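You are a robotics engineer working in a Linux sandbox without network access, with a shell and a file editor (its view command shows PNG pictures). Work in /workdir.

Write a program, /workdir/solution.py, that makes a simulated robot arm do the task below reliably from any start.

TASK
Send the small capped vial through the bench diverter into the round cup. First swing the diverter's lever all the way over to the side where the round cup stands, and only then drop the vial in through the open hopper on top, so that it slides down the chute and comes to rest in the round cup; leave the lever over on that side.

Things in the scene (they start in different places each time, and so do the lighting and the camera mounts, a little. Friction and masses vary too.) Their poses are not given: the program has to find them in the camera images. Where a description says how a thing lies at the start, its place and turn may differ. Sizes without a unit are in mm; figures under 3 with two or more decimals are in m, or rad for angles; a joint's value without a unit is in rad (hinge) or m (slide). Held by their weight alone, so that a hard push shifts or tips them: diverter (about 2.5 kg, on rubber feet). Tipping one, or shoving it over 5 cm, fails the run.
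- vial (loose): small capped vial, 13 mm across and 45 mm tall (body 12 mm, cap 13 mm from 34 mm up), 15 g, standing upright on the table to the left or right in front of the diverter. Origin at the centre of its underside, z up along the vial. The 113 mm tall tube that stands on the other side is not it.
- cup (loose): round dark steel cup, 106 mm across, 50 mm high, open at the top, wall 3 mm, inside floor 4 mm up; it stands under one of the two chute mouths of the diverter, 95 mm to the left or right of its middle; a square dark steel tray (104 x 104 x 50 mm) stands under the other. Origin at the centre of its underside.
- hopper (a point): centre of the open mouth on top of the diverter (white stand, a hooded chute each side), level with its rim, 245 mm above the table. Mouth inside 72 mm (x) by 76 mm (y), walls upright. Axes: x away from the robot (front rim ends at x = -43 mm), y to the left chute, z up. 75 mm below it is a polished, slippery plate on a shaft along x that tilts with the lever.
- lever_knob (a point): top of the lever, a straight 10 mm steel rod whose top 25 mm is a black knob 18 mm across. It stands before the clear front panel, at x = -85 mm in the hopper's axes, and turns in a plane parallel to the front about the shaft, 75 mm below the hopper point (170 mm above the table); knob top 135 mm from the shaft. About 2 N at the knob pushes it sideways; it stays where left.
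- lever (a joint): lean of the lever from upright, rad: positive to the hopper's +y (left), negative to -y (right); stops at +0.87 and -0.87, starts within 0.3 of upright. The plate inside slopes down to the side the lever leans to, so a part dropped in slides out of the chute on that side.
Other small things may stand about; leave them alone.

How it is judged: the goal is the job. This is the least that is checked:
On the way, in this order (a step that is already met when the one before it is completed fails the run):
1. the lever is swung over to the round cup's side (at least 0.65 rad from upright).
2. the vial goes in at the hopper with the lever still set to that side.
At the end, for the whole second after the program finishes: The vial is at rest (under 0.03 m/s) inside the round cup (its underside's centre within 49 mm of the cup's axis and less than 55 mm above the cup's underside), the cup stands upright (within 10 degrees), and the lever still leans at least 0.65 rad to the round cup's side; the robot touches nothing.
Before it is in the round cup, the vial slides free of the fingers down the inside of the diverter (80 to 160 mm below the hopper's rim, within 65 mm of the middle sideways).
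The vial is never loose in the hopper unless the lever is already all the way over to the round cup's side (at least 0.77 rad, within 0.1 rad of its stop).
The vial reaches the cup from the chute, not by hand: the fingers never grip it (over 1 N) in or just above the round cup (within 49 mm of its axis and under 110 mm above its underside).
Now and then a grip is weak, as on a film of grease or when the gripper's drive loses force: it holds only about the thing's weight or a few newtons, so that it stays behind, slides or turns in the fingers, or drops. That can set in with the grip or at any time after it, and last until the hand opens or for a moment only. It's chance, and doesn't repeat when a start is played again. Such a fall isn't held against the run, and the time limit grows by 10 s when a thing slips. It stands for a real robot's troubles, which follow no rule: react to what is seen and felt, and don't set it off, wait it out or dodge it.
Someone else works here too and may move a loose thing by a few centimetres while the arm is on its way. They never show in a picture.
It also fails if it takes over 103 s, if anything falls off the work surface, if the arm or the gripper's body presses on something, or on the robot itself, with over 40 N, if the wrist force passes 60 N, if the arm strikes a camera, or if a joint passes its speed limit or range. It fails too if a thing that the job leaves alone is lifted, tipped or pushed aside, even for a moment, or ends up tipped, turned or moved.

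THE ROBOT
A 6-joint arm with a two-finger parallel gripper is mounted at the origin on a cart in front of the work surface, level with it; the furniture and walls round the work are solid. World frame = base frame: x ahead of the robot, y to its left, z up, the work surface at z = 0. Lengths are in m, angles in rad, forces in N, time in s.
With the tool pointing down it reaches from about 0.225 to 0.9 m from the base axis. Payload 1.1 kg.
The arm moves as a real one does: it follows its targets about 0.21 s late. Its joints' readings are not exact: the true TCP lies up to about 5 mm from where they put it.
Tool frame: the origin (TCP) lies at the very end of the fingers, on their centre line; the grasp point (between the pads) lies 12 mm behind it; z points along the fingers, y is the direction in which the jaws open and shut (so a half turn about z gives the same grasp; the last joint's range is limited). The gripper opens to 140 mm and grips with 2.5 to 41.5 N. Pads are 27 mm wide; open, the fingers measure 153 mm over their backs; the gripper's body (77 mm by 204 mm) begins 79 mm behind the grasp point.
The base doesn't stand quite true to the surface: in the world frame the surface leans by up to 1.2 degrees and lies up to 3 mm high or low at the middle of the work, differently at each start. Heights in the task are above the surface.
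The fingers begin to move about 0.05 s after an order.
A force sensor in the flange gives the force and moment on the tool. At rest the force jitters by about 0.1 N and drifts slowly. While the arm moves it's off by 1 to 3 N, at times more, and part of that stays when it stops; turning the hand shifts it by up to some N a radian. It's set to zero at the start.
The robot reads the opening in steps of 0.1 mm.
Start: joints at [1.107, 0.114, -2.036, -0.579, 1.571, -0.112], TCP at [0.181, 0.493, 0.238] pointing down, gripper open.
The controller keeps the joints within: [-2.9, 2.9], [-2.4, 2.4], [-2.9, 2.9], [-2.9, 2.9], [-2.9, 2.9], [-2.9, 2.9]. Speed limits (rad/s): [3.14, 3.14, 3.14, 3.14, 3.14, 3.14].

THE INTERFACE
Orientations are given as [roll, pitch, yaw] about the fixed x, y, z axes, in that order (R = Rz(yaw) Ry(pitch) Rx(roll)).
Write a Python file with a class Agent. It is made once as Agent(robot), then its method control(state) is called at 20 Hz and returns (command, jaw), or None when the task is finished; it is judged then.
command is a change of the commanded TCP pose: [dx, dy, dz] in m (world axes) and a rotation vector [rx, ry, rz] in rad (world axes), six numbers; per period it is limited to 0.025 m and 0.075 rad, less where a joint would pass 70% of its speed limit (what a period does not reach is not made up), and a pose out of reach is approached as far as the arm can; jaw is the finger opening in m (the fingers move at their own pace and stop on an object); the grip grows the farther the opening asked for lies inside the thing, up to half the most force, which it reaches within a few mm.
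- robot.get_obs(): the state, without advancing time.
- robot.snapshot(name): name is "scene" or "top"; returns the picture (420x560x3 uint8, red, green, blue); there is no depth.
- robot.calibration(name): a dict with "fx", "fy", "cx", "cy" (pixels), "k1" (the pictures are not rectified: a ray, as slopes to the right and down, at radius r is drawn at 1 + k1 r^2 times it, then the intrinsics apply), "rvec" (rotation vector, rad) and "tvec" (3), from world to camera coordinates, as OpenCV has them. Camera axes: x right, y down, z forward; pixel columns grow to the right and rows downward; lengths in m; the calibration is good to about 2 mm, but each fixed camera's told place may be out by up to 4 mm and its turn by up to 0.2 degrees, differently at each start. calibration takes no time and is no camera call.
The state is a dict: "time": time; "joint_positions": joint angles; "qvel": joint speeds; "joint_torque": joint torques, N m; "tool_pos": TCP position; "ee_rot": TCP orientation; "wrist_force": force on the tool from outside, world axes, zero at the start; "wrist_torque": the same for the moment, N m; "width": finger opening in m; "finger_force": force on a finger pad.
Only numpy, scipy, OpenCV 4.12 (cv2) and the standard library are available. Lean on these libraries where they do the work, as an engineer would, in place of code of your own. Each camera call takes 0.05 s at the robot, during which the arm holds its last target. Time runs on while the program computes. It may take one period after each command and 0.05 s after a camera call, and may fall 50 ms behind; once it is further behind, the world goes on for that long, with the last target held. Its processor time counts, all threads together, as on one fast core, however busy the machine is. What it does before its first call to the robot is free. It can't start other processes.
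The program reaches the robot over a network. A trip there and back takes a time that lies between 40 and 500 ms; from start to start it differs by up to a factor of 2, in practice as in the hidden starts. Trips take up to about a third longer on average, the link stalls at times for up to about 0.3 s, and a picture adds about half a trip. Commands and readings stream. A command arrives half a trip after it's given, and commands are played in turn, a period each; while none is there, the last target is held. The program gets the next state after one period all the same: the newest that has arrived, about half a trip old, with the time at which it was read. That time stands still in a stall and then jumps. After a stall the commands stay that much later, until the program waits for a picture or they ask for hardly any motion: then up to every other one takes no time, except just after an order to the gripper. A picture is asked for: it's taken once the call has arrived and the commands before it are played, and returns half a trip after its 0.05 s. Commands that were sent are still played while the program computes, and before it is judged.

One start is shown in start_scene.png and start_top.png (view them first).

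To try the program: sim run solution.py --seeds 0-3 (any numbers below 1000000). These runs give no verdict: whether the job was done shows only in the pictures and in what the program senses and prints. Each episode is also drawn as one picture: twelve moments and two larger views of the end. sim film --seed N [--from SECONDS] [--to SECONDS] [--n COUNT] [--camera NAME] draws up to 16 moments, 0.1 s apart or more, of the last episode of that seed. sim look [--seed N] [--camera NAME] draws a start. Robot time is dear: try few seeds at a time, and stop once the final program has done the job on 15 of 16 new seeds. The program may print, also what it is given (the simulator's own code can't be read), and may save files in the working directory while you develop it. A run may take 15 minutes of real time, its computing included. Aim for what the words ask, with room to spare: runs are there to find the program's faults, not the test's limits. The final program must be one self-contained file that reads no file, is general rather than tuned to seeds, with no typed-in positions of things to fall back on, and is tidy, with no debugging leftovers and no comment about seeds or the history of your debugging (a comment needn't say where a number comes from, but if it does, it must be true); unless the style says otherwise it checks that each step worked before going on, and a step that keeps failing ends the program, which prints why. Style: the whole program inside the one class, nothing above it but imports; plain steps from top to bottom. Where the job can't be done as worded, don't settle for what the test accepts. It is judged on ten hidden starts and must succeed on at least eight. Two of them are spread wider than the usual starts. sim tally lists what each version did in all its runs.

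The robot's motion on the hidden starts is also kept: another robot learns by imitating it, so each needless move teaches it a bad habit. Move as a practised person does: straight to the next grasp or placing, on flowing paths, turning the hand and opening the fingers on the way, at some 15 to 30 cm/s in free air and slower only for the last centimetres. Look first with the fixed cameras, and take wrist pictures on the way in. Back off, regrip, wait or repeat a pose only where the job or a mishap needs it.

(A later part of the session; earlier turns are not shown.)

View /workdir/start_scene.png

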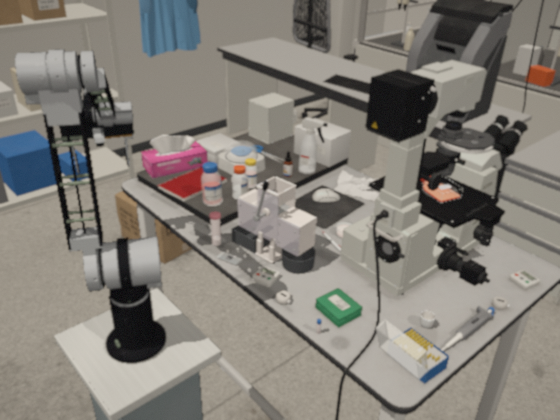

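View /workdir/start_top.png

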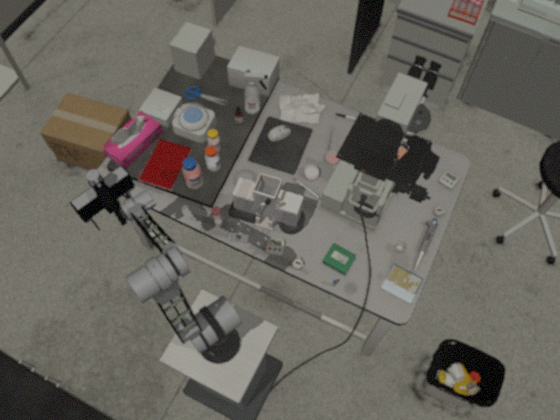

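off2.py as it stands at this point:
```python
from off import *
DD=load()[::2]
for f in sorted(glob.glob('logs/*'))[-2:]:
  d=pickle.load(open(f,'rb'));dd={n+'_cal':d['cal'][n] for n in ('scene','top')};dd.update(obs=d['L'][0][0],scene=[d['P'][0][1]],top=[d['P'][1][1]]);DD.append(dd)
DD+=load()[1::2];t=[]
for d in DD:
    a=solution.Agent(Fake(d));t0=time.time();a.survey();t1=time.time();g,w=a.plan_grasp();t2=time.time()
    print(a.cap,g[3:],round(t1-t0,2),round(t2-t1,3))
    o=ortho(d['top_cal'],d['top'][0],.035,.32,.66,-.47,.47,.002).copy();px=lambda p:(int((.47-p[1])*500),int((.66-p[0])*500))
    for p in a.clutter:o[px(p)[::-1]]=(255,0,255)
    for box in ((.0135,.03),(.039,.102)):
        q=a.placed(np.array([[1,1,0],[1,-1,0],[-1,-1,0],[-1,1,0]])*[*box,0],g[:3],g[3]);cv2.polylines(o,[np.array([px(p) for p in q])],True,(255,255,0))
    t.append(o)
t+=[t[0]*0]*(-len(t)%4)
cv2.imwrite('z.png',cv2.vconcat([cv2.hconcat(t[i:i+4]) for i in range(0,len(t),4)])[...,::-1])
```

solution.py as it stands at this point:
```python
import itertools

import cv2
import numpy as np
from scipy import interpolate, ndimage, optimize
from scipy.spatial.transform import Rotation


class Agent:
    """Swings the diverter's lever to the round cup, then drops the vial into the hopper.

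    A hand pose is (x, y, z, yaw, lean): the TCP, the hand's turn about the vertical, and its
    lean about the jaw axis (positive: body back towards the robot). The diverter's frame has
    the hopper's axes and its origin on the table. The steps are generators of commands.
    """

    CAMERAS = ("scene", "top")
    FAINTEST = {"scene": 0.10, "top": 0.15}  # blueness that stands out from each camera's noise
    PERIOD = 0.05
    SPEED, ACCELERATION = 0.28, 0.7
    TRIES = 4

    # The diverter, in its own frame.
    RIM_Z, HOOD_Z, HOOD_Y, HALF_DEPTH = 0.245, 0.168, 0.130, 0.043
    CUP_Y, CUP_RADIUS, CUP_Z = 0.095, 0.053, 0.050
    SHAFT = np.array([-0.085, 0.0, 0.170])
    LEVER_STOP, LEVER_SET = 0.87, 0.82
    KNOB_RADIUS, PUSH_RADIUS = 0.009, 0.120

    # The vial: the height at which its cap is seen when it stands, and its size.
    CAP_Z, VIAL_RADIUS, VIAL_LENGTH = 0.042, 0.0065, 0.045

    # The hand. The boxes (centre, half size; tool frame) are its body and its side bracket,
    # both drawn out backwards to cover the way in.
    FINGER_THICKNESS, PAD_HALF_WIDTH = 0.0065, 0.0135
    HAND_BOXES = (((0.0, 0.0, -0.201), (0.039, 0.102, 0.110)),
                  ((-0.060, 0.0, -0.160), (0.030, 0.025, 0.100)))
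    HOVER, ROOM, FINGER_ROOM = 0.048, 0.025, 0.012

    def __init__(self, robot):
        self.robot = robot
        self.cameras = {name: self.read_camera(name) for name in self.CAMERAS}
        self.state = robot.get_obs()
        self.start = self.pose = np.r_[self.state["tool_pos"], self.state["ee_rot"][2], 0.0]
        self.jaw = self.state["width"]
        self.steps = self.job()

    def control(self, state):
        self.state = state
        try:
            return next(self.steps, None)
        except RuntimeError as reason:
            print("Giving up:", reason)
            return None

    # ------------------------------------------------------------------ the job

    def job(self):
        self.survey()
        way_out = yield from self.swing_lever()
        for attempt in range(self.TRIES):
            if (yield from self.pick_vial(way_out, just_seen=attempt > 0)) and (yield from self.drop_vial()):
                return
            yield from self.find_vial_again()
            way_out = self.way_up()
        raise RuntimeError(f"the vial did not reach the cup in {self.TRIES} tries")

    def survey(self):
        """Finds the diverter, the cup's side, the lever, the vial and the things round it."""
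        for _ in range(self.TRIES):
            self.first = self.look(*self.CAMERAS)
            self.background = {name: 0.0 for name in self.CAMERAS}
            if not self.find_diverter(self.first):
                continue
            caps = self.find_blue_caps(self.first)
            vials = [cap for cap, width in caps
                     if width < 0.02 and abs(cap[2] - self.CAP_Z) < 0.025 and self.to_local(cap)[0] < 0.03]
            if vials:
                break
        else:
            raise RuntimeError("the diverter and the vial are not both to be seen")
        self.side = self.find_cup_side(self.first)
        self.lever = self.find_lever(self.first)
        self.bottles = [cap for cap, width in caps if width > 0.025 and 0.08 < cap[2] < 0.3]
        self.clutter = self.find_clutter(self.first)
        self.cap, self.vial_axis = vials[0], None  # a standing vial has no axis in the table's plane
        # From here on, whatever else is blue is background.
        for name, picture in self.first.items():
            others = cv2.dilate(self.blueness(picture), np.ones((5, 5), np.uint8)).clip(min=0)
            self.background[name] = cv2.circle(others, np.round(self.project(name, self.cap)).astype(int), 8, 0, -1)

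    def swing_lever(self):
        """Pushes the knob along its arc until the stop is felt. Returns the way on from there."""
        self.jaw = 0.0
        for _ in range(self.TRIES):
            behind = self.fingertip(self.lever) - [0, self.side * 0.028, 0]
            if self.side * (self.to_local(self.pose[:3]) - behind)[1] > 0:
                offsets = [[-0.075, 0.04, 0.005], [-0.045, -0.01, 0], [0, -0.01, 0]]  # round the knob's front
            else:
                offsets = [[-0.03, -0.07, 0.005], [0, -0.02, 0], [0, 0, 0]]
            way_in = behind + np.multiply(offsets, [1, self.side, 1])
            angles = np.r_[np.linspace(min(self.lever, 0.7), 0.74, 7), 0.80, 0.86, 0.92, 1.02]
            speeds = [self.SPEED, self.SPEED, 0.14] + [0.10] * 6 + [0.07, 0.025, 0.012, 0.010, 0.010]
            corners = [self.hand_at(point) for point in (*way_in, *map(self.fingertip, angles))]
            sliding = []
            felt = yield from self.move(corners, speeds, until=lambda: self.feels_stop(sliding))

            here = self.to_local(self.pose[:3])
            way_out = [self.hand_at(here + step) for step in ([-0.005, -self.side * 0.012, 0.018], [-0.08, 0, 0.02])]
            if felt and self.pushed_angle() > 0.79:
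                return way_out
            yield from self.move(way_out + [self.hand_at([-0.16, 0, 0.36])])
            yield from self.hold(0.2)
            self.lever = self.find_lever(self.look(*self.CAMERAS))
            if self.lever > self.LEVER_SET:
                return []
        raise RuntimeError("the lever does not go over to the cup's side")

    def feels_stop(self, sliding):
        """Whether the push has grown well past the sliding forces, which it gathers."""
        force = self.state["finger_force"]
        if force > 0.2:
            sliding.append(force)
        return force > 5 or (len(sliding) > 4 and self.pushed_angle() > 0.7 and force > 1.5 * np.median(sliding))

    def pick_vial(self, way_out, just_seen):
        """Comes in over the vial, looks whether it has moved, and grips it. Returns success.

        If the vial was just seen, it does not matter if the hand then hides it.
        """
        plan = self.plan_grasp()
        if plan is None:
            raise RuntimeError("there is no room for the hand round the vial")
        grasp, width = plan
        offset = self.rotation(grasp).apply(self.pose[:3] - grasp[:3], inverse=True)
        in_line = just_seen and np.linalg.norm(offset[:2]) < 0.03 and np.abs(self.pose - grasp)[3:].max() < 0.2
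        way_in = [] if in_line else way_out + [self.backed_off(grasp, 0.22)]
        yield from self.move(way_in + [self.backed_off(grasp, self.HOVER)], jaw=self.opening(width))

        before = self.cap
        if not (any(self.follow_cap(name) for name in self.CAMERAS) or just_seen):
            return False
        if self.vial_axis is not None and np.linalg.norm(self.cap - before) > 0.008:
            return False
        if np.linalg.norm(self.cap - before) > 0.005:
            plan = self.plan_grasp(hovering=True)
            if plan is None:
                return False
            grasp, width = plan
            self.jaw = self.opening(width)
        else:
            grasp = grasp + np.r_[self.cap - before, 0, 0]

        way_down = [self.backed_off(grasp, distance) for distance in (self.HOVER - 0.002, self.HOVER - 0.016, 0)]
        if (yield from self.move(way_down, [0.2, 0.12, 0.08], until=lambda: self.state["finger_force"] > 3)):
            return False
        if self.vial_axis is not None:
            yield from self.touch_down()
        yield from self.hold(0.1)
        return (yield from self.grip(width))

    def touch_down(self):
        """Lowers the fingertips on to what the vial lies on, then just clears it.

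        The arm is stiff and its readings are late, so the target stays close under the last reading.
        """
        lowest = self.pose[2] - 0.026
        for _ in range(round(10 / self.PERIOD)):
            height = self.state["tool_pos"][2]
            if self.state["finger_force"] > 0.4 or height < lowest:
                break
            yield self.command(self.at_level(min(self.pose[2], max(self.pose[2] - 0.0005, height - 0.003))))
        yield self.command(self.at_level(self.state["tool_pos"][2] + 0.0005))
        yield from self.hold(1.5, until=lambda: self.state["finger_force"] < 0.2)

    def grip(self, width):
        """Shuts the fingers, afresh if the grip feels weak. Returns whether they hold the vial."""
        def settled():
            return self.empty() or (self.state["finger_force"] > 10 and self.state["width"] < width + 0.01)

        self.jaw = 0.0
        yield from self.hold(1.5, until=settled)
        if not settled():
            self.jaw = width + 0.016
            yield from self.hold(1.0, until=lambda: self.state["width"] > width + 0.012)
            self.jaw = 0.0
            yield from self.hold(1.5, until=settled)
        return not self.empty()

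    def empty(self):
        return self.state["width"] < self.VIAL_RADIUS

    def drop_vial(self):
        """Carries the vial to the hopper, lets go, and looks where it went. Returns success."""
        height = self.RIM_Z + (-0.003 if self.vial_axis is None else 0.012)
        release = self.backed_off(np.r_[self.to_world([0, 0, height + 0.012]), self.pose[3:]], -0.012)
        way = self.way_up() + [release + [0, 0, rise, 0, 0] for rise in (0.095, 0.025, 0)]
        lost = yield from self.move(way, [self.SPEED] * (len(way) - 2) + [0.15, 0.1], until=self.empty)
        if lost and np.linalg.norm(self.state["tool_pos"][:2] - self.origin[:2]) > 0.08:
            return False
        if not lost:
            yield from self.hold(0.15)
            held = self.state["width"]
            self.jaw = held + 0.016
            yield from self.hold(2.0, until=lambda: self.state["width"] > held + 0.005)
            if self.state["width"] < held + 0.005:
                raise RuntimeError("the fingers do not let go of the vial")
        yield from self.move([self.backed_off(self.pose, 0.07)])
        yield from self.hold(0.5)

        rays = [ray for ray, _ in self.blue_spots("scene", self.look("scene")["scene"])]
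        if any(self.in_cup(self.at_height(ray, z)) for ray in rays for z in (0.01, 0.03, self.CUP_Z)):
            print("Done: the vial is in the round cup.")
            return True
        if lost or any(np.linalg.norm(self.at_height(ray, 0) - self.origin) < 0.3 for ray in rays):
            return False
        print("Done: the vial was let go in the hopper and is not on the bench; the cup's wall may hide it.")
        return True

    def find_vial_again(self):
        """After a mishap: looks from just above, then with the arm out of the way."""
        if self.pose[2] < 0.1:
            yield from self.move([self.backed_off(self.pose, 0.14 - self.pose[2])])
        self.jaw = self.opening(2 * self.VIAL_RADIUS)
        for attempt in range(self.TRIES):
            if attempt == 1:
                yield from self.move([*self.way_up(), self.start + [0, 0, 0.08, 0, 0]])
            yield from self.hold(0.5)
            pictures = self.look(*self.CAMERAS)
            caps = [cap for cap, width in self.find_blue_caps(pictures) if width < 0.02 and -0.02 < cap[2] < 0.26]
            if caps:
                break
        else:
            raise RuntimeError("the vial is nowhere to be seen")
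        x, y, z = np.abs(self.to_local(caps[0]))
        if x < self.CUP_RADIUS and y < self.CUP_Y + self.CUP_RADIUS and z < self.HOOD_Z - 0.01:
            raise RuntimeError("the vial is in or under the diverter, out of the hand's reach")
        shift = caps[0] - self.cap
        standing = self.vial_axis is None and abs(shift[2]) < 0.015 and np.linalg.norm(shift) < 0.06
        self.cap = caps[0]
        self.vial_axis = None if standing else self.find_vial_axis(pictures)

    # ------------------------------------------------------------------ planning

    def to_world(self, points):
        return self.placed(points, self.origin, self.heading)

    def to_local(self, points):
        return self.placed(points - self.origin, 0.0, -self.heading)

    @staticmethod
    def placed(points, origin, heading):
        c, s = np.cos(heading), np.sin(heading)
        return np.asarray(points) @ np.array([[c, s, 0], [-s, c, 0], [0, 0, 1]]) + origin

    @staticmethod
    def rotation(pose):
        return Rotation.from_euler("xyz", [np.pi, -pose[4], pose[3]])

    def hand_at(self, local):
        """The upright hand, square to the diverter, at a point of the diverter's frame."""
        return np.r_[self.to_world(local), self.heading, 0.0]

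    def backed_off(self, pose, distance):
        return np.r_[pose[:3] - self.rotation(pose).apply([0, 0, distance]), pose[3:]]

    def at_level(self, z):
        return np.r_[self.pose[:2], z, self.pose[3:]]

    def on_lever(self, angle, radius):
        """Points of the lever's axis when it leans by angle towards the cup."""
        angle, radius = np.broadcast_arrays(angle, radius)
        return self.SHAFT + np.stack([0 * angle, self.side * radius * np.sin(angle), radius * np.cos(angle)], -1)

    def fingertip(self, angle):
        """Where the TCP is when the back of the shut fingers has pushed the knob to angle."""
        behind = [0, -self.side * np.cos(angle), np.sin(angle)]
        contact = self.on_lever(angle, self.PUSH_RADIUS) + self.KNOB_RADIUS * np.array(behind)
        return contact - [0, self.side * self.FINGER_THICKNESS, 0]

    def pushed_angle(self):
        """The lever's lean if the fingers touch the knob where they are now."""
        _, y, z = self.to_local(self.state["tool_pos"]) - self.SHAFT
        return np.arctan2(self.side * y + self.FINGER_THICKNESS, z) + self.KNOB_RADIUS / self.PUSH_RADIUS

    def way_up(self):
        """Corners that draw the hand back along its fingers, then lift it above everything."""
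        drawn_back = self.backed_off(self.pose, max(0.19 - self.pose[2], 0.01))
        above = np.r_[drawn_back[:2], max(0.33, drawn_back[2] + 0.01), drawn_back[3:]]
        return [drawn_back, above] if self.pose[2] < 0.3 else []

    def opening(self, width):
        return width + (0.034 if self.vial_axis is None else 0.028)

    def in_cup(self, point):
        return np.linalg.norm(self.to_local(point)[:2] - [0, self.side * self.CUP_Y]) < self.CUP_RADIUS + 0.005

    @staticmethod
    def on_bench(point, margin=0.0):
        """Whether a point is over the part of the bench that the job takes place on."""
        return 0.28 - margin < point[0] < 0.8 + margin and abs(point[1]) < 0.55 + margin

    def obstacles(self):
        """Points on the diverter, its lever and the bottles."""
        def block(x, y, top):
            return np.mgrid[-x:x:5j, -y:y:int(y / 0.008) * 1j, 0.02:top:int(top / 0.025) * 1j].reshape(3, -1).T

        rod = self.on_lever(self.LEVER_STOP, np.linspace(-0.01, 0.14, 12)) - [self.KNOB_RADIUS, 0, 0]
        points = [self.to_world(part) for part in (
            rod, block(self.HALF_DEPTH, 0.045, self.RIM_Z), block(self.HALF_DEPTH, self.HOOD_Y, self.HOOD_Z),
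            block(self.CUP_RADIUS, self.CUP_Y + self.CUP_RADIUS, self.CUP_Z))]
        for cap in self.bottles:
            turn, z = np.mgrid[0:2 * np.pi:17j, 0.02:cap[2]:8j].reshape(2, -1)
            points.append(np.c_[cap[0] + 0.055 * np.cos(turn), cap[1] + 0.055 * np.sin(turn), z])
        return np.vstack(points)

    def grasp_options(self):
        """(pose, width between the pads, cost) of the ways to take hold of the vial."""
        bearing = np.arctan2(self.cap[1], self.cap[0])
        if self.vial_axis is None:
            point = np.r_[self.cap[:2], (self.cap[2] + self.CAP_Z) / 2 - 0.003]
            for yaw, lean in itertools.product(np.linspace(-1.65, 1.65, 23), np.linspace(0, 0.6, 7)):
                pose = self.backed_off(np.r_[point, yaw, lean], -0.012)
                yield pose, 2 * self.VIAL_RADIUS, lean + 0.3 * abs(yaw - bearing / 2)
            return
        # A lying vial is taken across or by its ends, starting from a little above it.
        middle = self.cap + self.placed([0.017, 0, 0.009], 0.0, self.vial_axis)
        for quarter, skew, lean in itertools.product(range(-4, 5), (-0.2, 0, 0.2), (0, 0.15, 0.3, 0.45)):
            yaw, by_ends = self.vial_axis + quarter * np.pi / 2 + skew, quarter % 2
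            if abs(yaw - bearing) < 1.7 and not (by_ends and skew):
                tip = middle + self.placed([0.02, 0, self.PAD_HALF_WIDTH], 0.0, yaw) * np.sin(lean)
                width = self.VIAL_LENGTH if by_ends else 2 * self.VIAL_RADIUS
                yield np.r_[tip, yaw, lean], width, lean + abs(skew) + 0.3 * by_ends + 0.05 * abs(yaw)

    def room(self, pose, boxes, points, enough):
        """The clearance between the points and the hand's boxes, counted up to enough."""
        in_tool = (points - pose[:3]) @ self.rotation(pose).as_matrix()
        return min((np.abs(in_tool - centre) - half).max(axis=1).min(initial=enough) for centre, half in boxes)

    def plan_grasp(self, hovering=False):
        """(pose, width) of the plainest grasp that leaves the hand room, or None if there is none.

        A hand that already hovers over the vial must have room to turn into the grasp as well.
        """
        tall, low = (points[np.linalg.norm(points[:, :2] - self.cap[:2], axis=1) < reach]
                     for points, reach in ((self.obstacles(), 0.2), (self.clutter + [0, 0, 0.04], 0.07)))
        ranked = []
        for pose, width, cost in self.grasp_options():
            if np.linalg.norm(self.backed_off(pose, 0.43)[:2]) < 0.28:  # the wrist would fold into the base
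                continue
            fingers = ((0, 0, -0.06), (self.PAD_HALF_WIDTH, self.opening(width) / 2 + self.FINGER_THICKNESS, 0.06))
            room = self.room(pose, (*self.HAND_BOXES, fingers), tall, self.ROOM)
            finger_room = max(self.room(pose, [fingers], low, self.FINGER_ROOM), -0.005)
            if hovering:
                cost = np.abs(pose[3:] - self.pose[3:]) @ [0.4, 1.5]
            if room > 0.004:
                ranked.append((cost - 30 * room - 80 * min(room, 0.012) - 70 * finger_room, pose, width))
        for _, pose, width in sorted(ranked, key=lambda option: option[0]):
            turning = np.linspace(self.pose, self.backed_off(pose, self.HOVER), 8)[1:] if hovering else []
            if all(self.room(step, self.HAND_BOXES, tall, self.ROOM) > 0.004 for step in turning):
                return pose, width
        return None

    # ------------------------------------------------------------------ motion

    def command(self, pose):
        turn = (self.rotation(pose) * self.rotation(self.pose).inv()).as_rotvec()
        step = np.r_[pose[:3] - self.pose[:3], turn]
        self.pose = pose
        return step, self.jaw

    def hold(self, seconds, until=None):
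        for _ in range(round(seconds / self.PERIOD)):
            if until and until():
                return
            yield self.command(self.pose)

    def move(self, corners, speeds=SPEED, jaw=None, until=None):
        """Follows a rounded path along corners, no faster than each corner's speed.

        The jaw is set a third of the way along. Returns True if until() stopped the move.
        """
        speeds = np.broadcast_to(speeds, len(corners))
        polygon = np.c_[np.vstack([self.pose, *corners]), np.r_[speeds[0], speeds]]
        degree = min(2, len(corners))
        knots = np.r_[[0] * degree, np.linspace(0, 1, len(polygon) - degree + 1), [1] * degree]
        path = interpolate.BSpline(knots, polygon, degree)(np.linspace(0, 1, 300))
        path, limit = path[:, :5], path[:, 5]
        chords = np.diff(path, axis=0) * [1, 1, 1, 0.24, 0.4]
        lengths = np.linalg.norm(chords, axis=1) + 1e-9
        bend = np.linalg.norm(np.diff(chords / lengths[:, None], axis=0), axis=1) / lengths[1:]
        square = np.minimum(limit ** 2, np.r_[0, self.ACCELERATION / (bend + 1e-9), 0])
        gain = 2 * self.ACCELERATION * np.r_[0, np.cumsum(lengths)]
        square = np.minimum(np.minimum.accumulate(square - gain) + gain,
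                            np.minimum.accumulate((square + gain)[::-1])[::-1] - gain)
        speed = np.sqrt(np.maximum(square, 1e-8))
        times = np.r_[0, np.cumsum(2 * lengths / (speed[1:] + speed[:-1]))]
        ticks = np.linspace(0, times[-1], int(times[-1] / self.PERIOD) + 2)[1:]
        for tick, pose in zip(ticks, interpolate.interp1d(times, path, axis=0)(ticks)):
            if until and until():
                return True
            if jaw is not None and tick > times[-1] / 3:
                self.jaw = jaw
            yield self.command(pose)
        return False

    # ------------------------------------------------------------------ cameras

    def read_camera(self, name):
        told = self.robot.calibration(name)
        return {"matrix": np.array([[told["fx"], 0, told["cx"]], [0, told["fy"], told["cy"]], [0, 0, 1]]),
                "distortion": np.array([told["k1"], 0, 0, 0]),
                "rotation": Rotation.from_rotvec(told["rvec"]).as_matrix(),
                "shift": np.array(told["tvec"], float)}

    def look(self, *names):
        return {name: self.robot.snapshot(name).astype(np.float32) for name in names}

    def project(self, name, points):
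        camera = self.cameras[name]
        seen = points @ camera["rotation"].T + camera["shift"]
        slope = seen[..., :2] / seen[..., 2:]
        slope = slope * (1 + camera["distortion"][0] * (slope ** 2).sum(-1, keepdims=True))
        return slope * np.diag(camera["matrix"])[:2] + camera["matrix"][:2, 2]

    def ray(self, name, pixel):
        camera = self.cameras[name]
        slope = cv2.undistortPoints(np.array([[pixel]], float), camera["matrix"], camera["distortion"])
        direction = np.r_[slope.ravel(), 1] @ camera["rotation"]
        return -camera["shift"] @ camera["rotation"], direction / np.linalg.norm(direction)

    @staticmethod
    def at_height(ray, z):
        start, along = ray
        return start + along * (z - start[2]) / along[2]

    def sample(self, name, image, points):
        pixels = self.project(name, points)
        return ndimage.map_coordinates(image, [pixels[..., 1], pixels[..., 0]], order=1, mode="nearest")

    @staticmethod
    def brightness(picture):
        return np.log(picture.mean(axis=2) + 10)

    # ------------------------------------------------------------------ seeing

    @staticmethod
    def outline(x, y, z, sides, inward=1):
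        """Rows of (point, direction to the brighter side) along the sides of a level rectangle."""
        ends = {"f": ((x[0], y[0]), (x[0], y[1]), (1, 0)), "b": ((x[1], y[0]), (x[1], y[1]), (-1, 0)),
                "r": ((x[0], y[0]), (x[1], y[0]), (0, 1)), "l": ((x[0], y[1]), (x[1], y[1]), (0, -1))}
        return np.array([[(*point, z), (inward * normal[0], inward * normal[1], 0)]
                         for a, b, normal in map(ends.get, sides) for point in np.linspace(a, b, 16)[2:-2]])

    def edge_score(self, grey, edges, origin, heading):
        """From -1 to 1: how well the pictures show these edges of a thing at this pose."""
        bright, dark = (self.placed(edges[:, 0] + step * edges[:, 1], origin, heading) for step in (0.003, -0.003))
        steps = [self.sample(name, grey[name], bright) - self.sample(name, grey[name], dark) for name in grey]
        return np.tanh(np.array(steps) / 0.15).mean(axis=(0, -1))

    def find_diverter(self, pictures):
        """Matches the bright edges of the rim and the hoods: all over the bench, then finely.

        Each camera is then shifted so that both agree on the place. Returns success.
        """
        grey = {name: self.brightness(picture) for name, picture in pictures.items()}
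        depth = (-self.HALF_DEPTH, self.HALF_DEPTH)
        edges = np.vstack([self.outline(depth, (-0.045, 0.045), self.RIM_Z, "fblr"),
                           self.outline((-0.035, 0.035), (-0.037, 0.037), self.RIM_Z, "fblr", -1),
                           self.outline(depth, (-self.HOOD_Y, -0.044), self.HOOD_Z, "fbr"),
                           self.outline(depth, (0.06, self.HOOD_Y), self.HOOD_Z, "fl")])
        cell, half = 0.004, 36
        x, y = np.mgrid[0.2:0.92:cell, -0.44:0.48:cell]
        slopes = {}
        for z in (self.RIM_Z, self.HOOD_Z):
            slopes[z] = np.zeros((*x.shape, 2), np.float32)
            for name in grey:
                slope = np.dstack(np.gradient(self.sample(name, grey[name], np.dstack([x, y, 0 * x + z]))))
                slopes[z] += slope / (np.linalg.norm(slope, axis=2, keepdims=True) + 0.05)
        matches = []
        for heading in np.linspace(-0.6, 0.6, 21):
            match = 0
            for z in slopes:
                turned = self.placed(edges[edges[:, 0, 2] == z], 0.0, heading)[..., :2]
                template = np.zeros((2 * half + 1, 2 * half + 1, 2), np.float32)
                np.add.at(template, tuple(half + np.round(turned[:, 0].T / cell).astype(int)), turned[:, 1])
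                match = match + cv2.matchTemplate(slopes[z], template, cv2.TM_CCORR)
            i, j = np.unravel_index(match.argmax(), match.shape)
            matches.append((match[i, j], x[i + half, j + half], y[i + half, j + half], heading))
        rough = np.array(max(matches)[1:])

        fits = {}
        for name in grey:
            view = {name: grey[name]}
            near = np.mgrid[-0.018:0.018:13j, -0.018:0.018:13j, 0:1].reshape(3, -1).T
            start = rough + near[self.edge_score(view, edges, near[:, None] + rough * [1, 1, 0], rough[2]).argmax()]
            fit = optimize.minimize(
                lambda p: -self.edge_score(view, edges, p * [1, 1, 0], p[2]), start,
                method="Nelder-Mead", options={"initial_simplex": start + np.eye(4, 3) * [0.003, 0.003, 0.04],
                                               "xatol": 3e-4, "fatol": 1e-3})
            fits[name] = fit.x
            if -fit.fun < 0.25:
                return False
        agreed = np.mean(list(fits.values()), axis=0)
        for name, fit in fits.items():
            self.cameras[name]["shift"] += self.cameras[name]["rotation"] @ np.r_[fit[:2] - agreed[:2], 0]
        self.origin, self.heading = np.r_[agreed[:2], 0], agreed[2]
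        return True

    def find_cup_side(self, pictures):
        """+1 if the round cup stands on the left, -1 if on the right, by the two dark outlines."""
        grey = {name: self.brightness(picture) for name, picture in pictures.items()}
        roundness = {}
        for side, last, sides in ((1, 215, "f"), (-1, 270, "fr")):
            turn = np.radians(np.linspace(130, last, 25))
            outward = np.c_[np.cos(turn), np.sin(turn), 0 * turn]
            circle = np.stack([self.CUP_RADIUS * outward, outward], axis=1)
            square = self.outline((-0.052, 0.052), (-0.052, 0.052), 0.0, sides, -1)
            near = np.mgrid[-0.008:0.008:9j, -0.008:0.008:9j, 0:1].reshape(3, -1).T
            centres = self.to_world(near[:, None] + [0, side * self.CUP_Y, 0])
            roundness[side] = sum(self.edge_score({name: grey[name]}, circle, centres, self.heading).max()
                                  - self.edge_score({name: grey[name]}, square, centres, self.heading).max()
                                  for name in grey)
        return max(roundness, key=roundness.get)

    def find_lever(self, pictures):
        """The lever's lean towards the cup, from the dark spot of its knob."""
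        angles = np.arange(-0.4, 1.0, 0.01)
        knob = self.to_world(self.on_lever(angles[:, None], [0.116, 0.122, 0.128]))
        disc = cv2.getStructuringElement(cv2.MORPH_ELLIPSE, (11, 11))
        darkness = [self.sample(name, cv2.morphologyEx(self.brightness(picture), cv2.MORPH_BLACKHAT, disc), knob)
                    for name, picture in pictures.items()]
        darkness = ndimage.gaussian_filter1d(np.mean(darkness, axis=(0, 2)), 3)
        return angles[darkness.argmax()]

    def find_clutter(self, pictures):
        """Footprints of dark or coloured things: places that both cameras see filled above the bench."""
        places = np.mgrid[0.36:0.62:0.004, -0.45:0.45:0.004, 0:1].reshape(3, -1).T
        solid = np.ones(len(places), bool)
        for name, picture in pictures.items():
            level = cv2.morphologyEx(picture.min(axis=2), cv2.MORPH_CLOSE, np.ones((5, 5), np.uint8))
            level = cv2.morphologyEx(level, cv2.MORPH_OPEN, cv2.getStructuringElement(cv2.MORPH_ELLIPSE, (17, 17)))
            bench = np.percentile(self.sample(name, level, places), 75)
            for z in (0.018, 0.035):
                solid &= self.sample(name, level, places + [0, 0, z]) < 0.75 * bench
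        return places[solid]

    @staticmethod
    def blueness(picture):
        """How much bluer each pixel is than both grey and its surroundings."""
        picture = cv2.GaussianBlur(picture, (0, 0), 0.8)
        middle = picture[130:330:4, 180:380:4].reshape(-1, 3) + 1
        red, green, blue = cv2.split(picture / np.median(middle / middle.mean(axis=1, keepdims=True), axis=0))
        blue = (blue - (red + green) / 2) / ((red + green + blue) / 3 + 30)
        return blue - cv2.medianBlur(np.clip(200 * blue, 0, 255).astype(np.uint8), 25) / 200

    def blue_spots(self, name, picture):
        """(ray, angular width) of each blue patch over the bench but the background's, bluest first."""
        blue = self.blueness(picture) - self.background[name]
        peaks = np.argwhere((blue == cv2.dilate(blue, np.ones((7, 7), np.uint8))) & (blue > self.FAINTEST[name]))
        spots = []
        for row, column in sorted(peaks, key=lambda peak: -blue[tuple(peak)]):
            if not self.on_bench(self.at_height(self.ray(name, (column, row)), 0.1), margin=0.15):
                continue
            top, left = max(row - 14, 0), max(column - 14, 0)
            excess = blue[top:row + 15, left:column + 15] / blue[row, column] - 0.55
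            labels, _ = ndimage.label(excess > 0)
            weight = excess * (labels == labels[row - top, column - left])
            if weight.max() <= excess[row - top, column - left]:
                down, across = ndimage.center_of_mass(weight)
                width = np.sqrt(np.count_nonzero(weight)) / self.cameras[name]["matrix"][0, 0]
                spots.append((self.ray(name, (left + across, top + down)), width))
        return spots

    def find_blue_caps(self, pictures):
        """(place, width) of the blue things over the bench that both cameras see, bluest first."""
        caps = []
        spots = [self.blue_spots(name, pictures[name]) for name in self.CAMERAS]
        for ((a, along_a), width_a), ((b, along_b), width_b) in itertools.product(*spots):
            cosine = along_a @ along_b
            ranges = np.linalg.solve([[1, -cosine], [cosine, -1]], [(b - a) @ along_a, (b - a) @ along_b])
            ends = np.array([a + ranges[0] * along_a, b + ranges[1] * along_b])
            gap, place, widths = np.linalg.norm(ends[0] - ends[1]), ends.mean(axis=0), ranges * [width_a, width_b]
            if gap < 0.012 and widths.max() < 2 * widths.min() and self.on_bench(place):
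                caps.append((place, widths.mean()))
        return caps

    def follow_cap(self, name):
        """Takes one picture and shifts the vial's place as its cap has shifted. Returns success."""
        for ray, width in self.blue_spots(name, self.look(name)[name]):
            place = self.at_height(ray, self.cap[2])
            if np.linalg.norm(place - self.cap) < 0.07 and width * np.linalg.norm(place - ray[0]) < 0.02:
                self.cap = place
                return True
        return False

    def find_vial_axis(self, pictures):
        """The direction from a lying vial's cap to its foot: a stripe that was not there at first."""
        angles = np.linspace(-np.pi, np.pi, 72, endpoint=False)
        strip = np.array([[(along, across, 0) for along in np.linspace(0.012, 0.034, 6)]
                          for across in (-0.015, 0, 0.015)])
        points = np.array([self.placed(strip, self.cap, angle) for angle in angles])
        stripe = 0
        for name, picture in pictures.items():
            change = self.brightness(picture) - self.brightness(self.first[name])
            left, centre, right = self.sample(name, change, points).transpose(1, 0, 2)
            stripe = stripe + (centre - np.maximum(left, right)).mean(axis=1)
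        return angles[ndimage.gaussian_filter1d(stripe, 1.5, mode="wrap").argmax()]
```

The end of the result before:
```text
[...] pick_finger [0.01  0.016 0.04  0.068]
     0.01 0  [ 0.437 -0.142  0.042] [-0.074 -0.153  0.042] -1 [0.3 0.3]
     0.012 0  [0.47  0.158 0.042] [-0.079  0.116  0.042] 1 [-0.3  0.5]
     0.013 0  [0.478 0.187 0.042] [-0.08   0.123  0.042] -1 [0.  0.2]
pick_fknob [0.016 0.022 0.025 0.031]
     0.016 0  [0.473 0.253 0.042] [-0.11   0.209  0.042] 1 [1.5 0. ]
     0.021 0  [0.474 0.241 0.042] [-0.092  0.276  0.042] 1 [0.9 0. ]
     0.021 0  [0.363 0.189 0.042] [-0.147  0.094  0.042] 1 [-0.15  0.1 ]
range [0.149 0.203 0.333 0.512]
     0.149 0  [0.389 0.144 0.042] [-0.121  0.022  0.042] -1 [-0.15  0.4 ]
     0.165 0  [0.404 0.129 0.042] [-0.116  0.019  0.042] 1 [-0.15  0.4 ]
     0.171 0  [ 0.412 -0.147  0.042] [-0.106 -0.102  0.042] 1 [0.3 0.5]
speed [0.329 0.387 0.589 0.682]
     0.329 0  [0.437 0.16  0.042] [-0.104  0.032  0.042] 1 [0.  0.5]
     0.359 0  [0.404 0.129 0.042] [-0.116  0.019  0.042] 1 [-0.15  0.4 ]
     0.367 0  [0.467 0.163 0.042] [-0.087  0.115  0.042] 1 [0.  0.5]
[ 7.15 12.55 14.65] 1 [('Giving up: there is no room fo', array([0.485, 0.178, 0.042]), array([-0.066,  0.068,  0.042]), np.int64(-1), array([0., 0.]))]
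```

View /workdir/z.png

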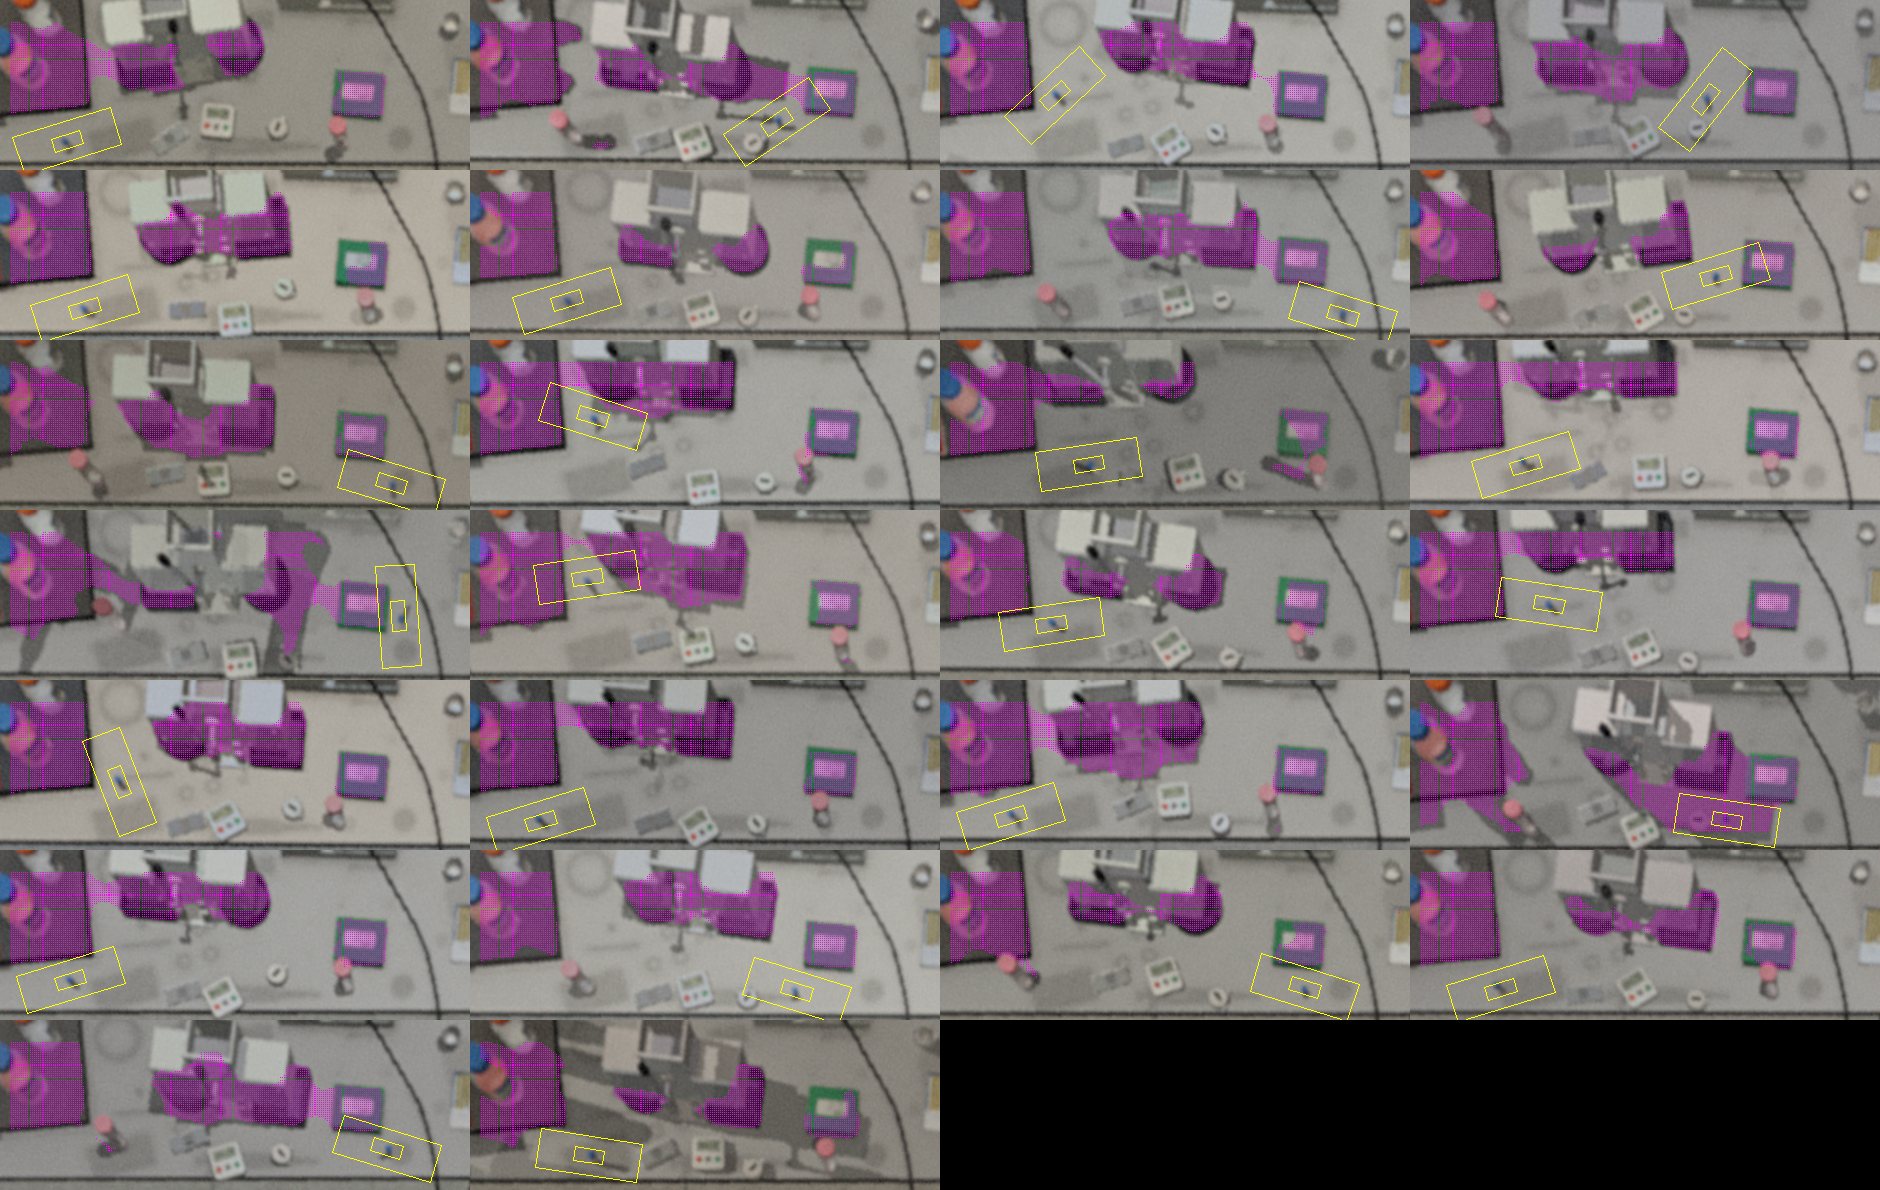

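```bash
cd /workdir; python3 - <<'E'
s=open('solution.py').read()
a=s.index("        solid = np.ones(len(places)");b=s.index("    @staticmethod\n    def blueness")
s=s[:a]+'''        from_vial = np.linalg.norm(places[:, :2] - self.cap[:2], axis=1)
        solid = from_vial > 0.018
        for name, picture in pictures.items():
            level = cv2.morphologyEx(picture.min(axis=2), cv2.MORPH_OPEN,
                                     cv2.getStructuringElement(cv2.MORPH_ELLIPSE, (13, 13)))
            bench = np.percentile(self.sample(name, picture.min(axis=2), places[from_vial < 0.025]), 60)
            for z in (0.018, 0.035):
                solid &= self.sample(name, level, places + [0, 0, z]) < 0.75 * bench
        return places[solid]

'''+s[b:]
s=s.replace("np.mgrid[0.36:0.62:0.004, -0.45:0.45:0.004, 0:1].reshape(3, -1).T","np.mgrid[-0.15:0.15:0.004, -0.15:0.15:0.004, 0:1].reshape(3, -1).T + self.cap * [1, 1, 0]")
s=s.replace('"""Footprints of dark or coloured things: places that both cameras see filled above the bench."""','"""Places round the vial where both cameras see something dark or coloured above the bench."""')
s=s.replace('''        self.clutter = self.find_clutter(self.first)
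''','').replace('''        # From here on, whatever''','''        self.clutter = self.find_clutter(self.first)
        # From here on, whatever''')
s=s.replace("way_out + [self.backed_off(grasp, 0.22)]","way_out + [self.backed_off(grasp, 0.22), self.backed_off(grasp, 0.13)]")
s=s.replace("path, limit = path[:, :5], path[:, 5]","path, limit = path[:, :5], path[:, 5] * (1 - 0.7 * path[:, 4])  # a leaning wrist's joints turn faster")
open('solution.py','w').write(s)
E
python3 off2.py | cut -d']' -f2 | tr '\n' ' '; python3 clr.py | grep -v '^    '
```

View /workdir/z.png

```text
 [0.3 0.  carry [0.004 0.011 0.022 0.036]
drop_body [0.011 0.018 0.024 0.04 ]
in_finger [0.009 0.011 0.013 0.017]
lever_body [0.097 0.097 0.097 0.097]
low [0.007 0.012 0.015 0.041]
pick_body [0.011 0.015 0.023 0.034]
pick_finger [0.01  0.016 0.042 0.073]
pick_fknob [0.016 0.022 0.027 0.038]
range [0.149 0.203 0.333 0.512]
speed [0.513 0.561 0.612 0.683]
[ 7.7 12.9 15. ] 1 [('Giving up: there is no room fo', array([0.485, 0.178, 0.042]), array([-0.066,  0.068,  0.042]), np.int64(-1), array([0., 0.]))]
Traceback (most recent call last):
  File "/workdir/off2.py", line 10, in <module>
    for p in a.clutter:o[px(p)[::-1]]=(255,0,255)
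                       ~^^^^^^^^^^^^^
IndexError: index 216 is out of bounds for axis 0 with size 170
```

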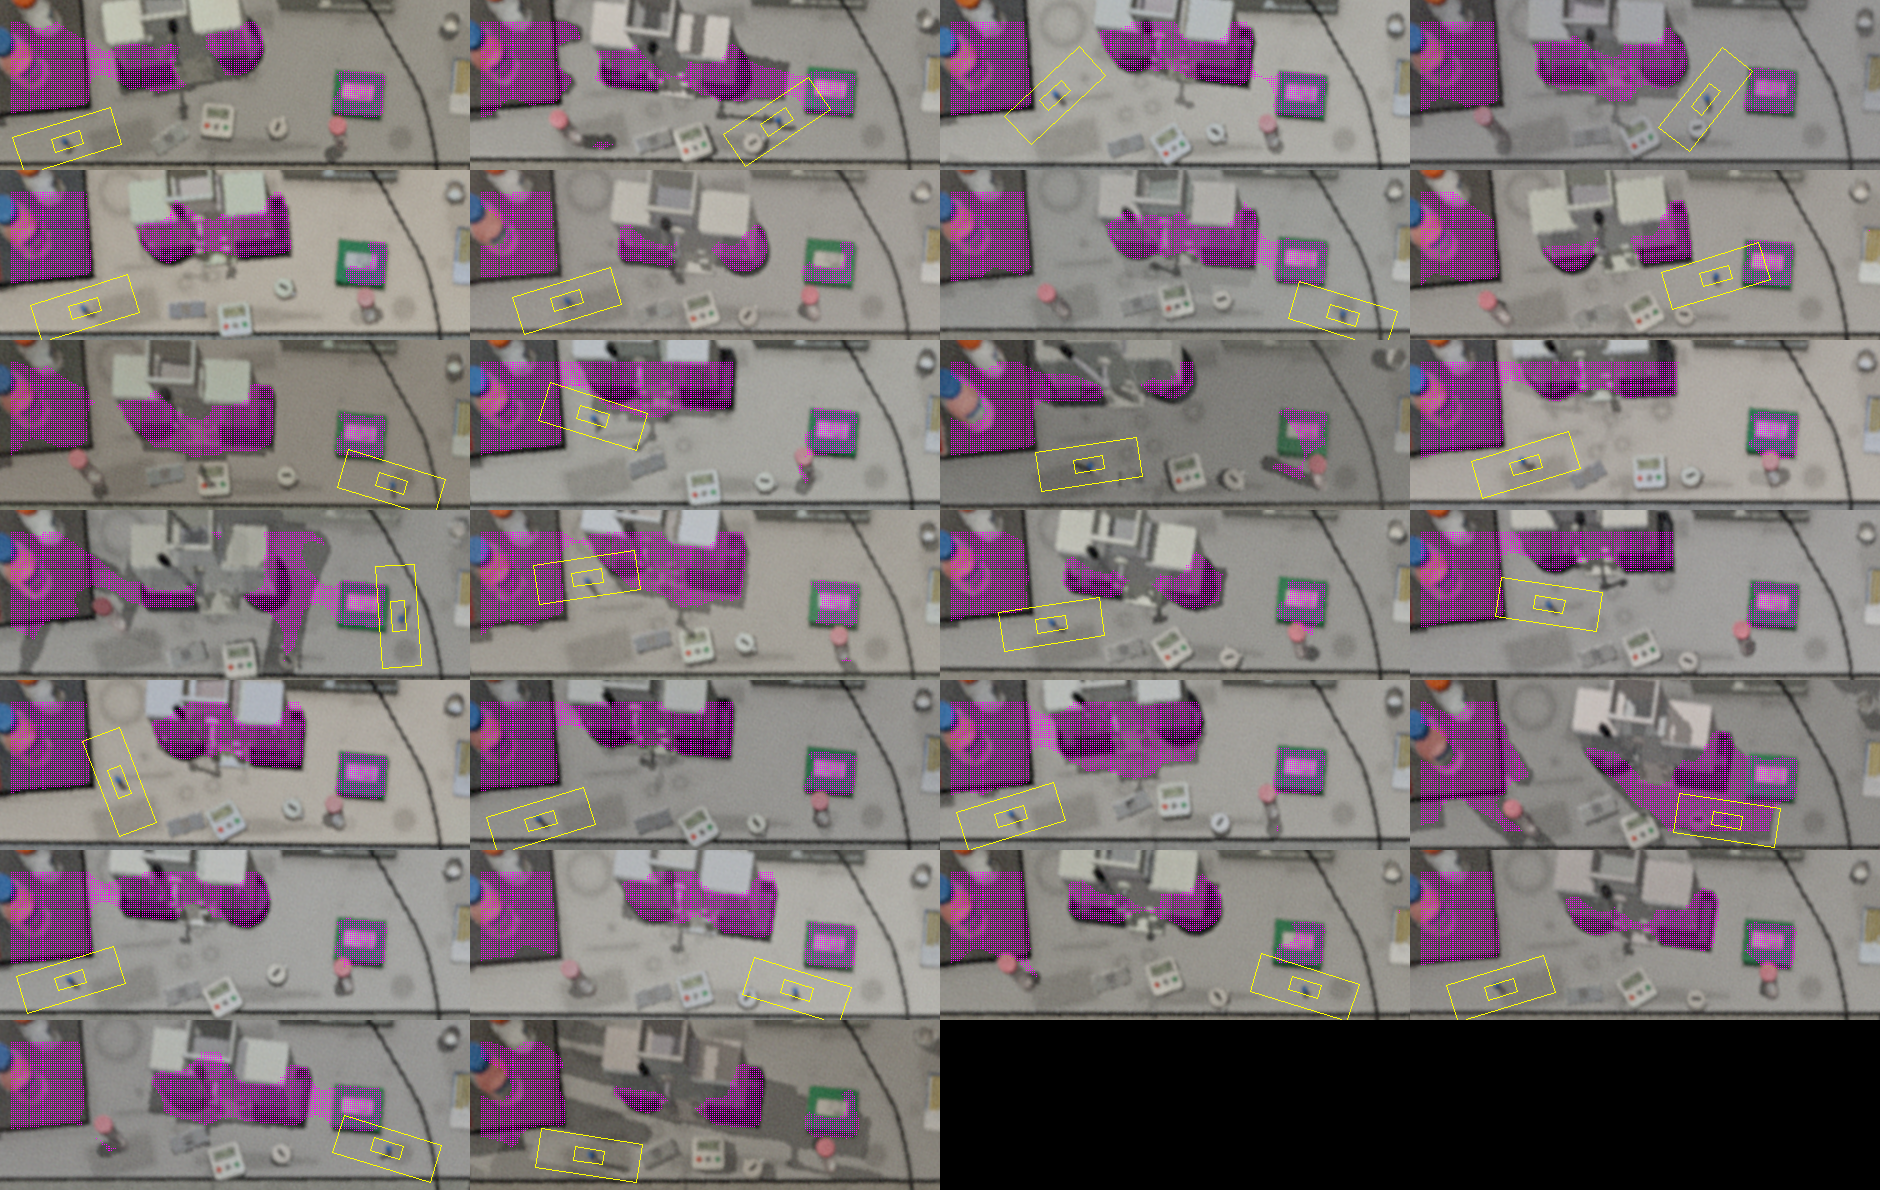

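```bash
cd /workdir; sed -i 's/for p in a.clutter:o\[px(p)\[::-1\]\]=(255,0,255)/for p in a.clutter:cv2.circle(o,px(p),0,(255,0,255))/' off2.py; python3 off2.py | cut -d']' -f2 | tr '\n' ' '
```

View /workdir/z.png

```text
 [0.3 0.   [0.6 0.   [0.9 0.   [0.9 0.   [0.3 0.   [0.3 0.   [0. 0.  [0.3 0.   [-0.3  0.   [-0.3  0.2  [0.15 0.    [0.3 0.   [1.2 0.   [-1.05  0.1   [0.15 0.    [-0.15  0.2   [-1.2  0.   [0.3 0.   [0.3 0.   [-0.15  0.    [0.45 0.    [-0.3  0.   [-0.3  0.   [0.3 0.   [-0.3  0.   [-0.15  0.
```

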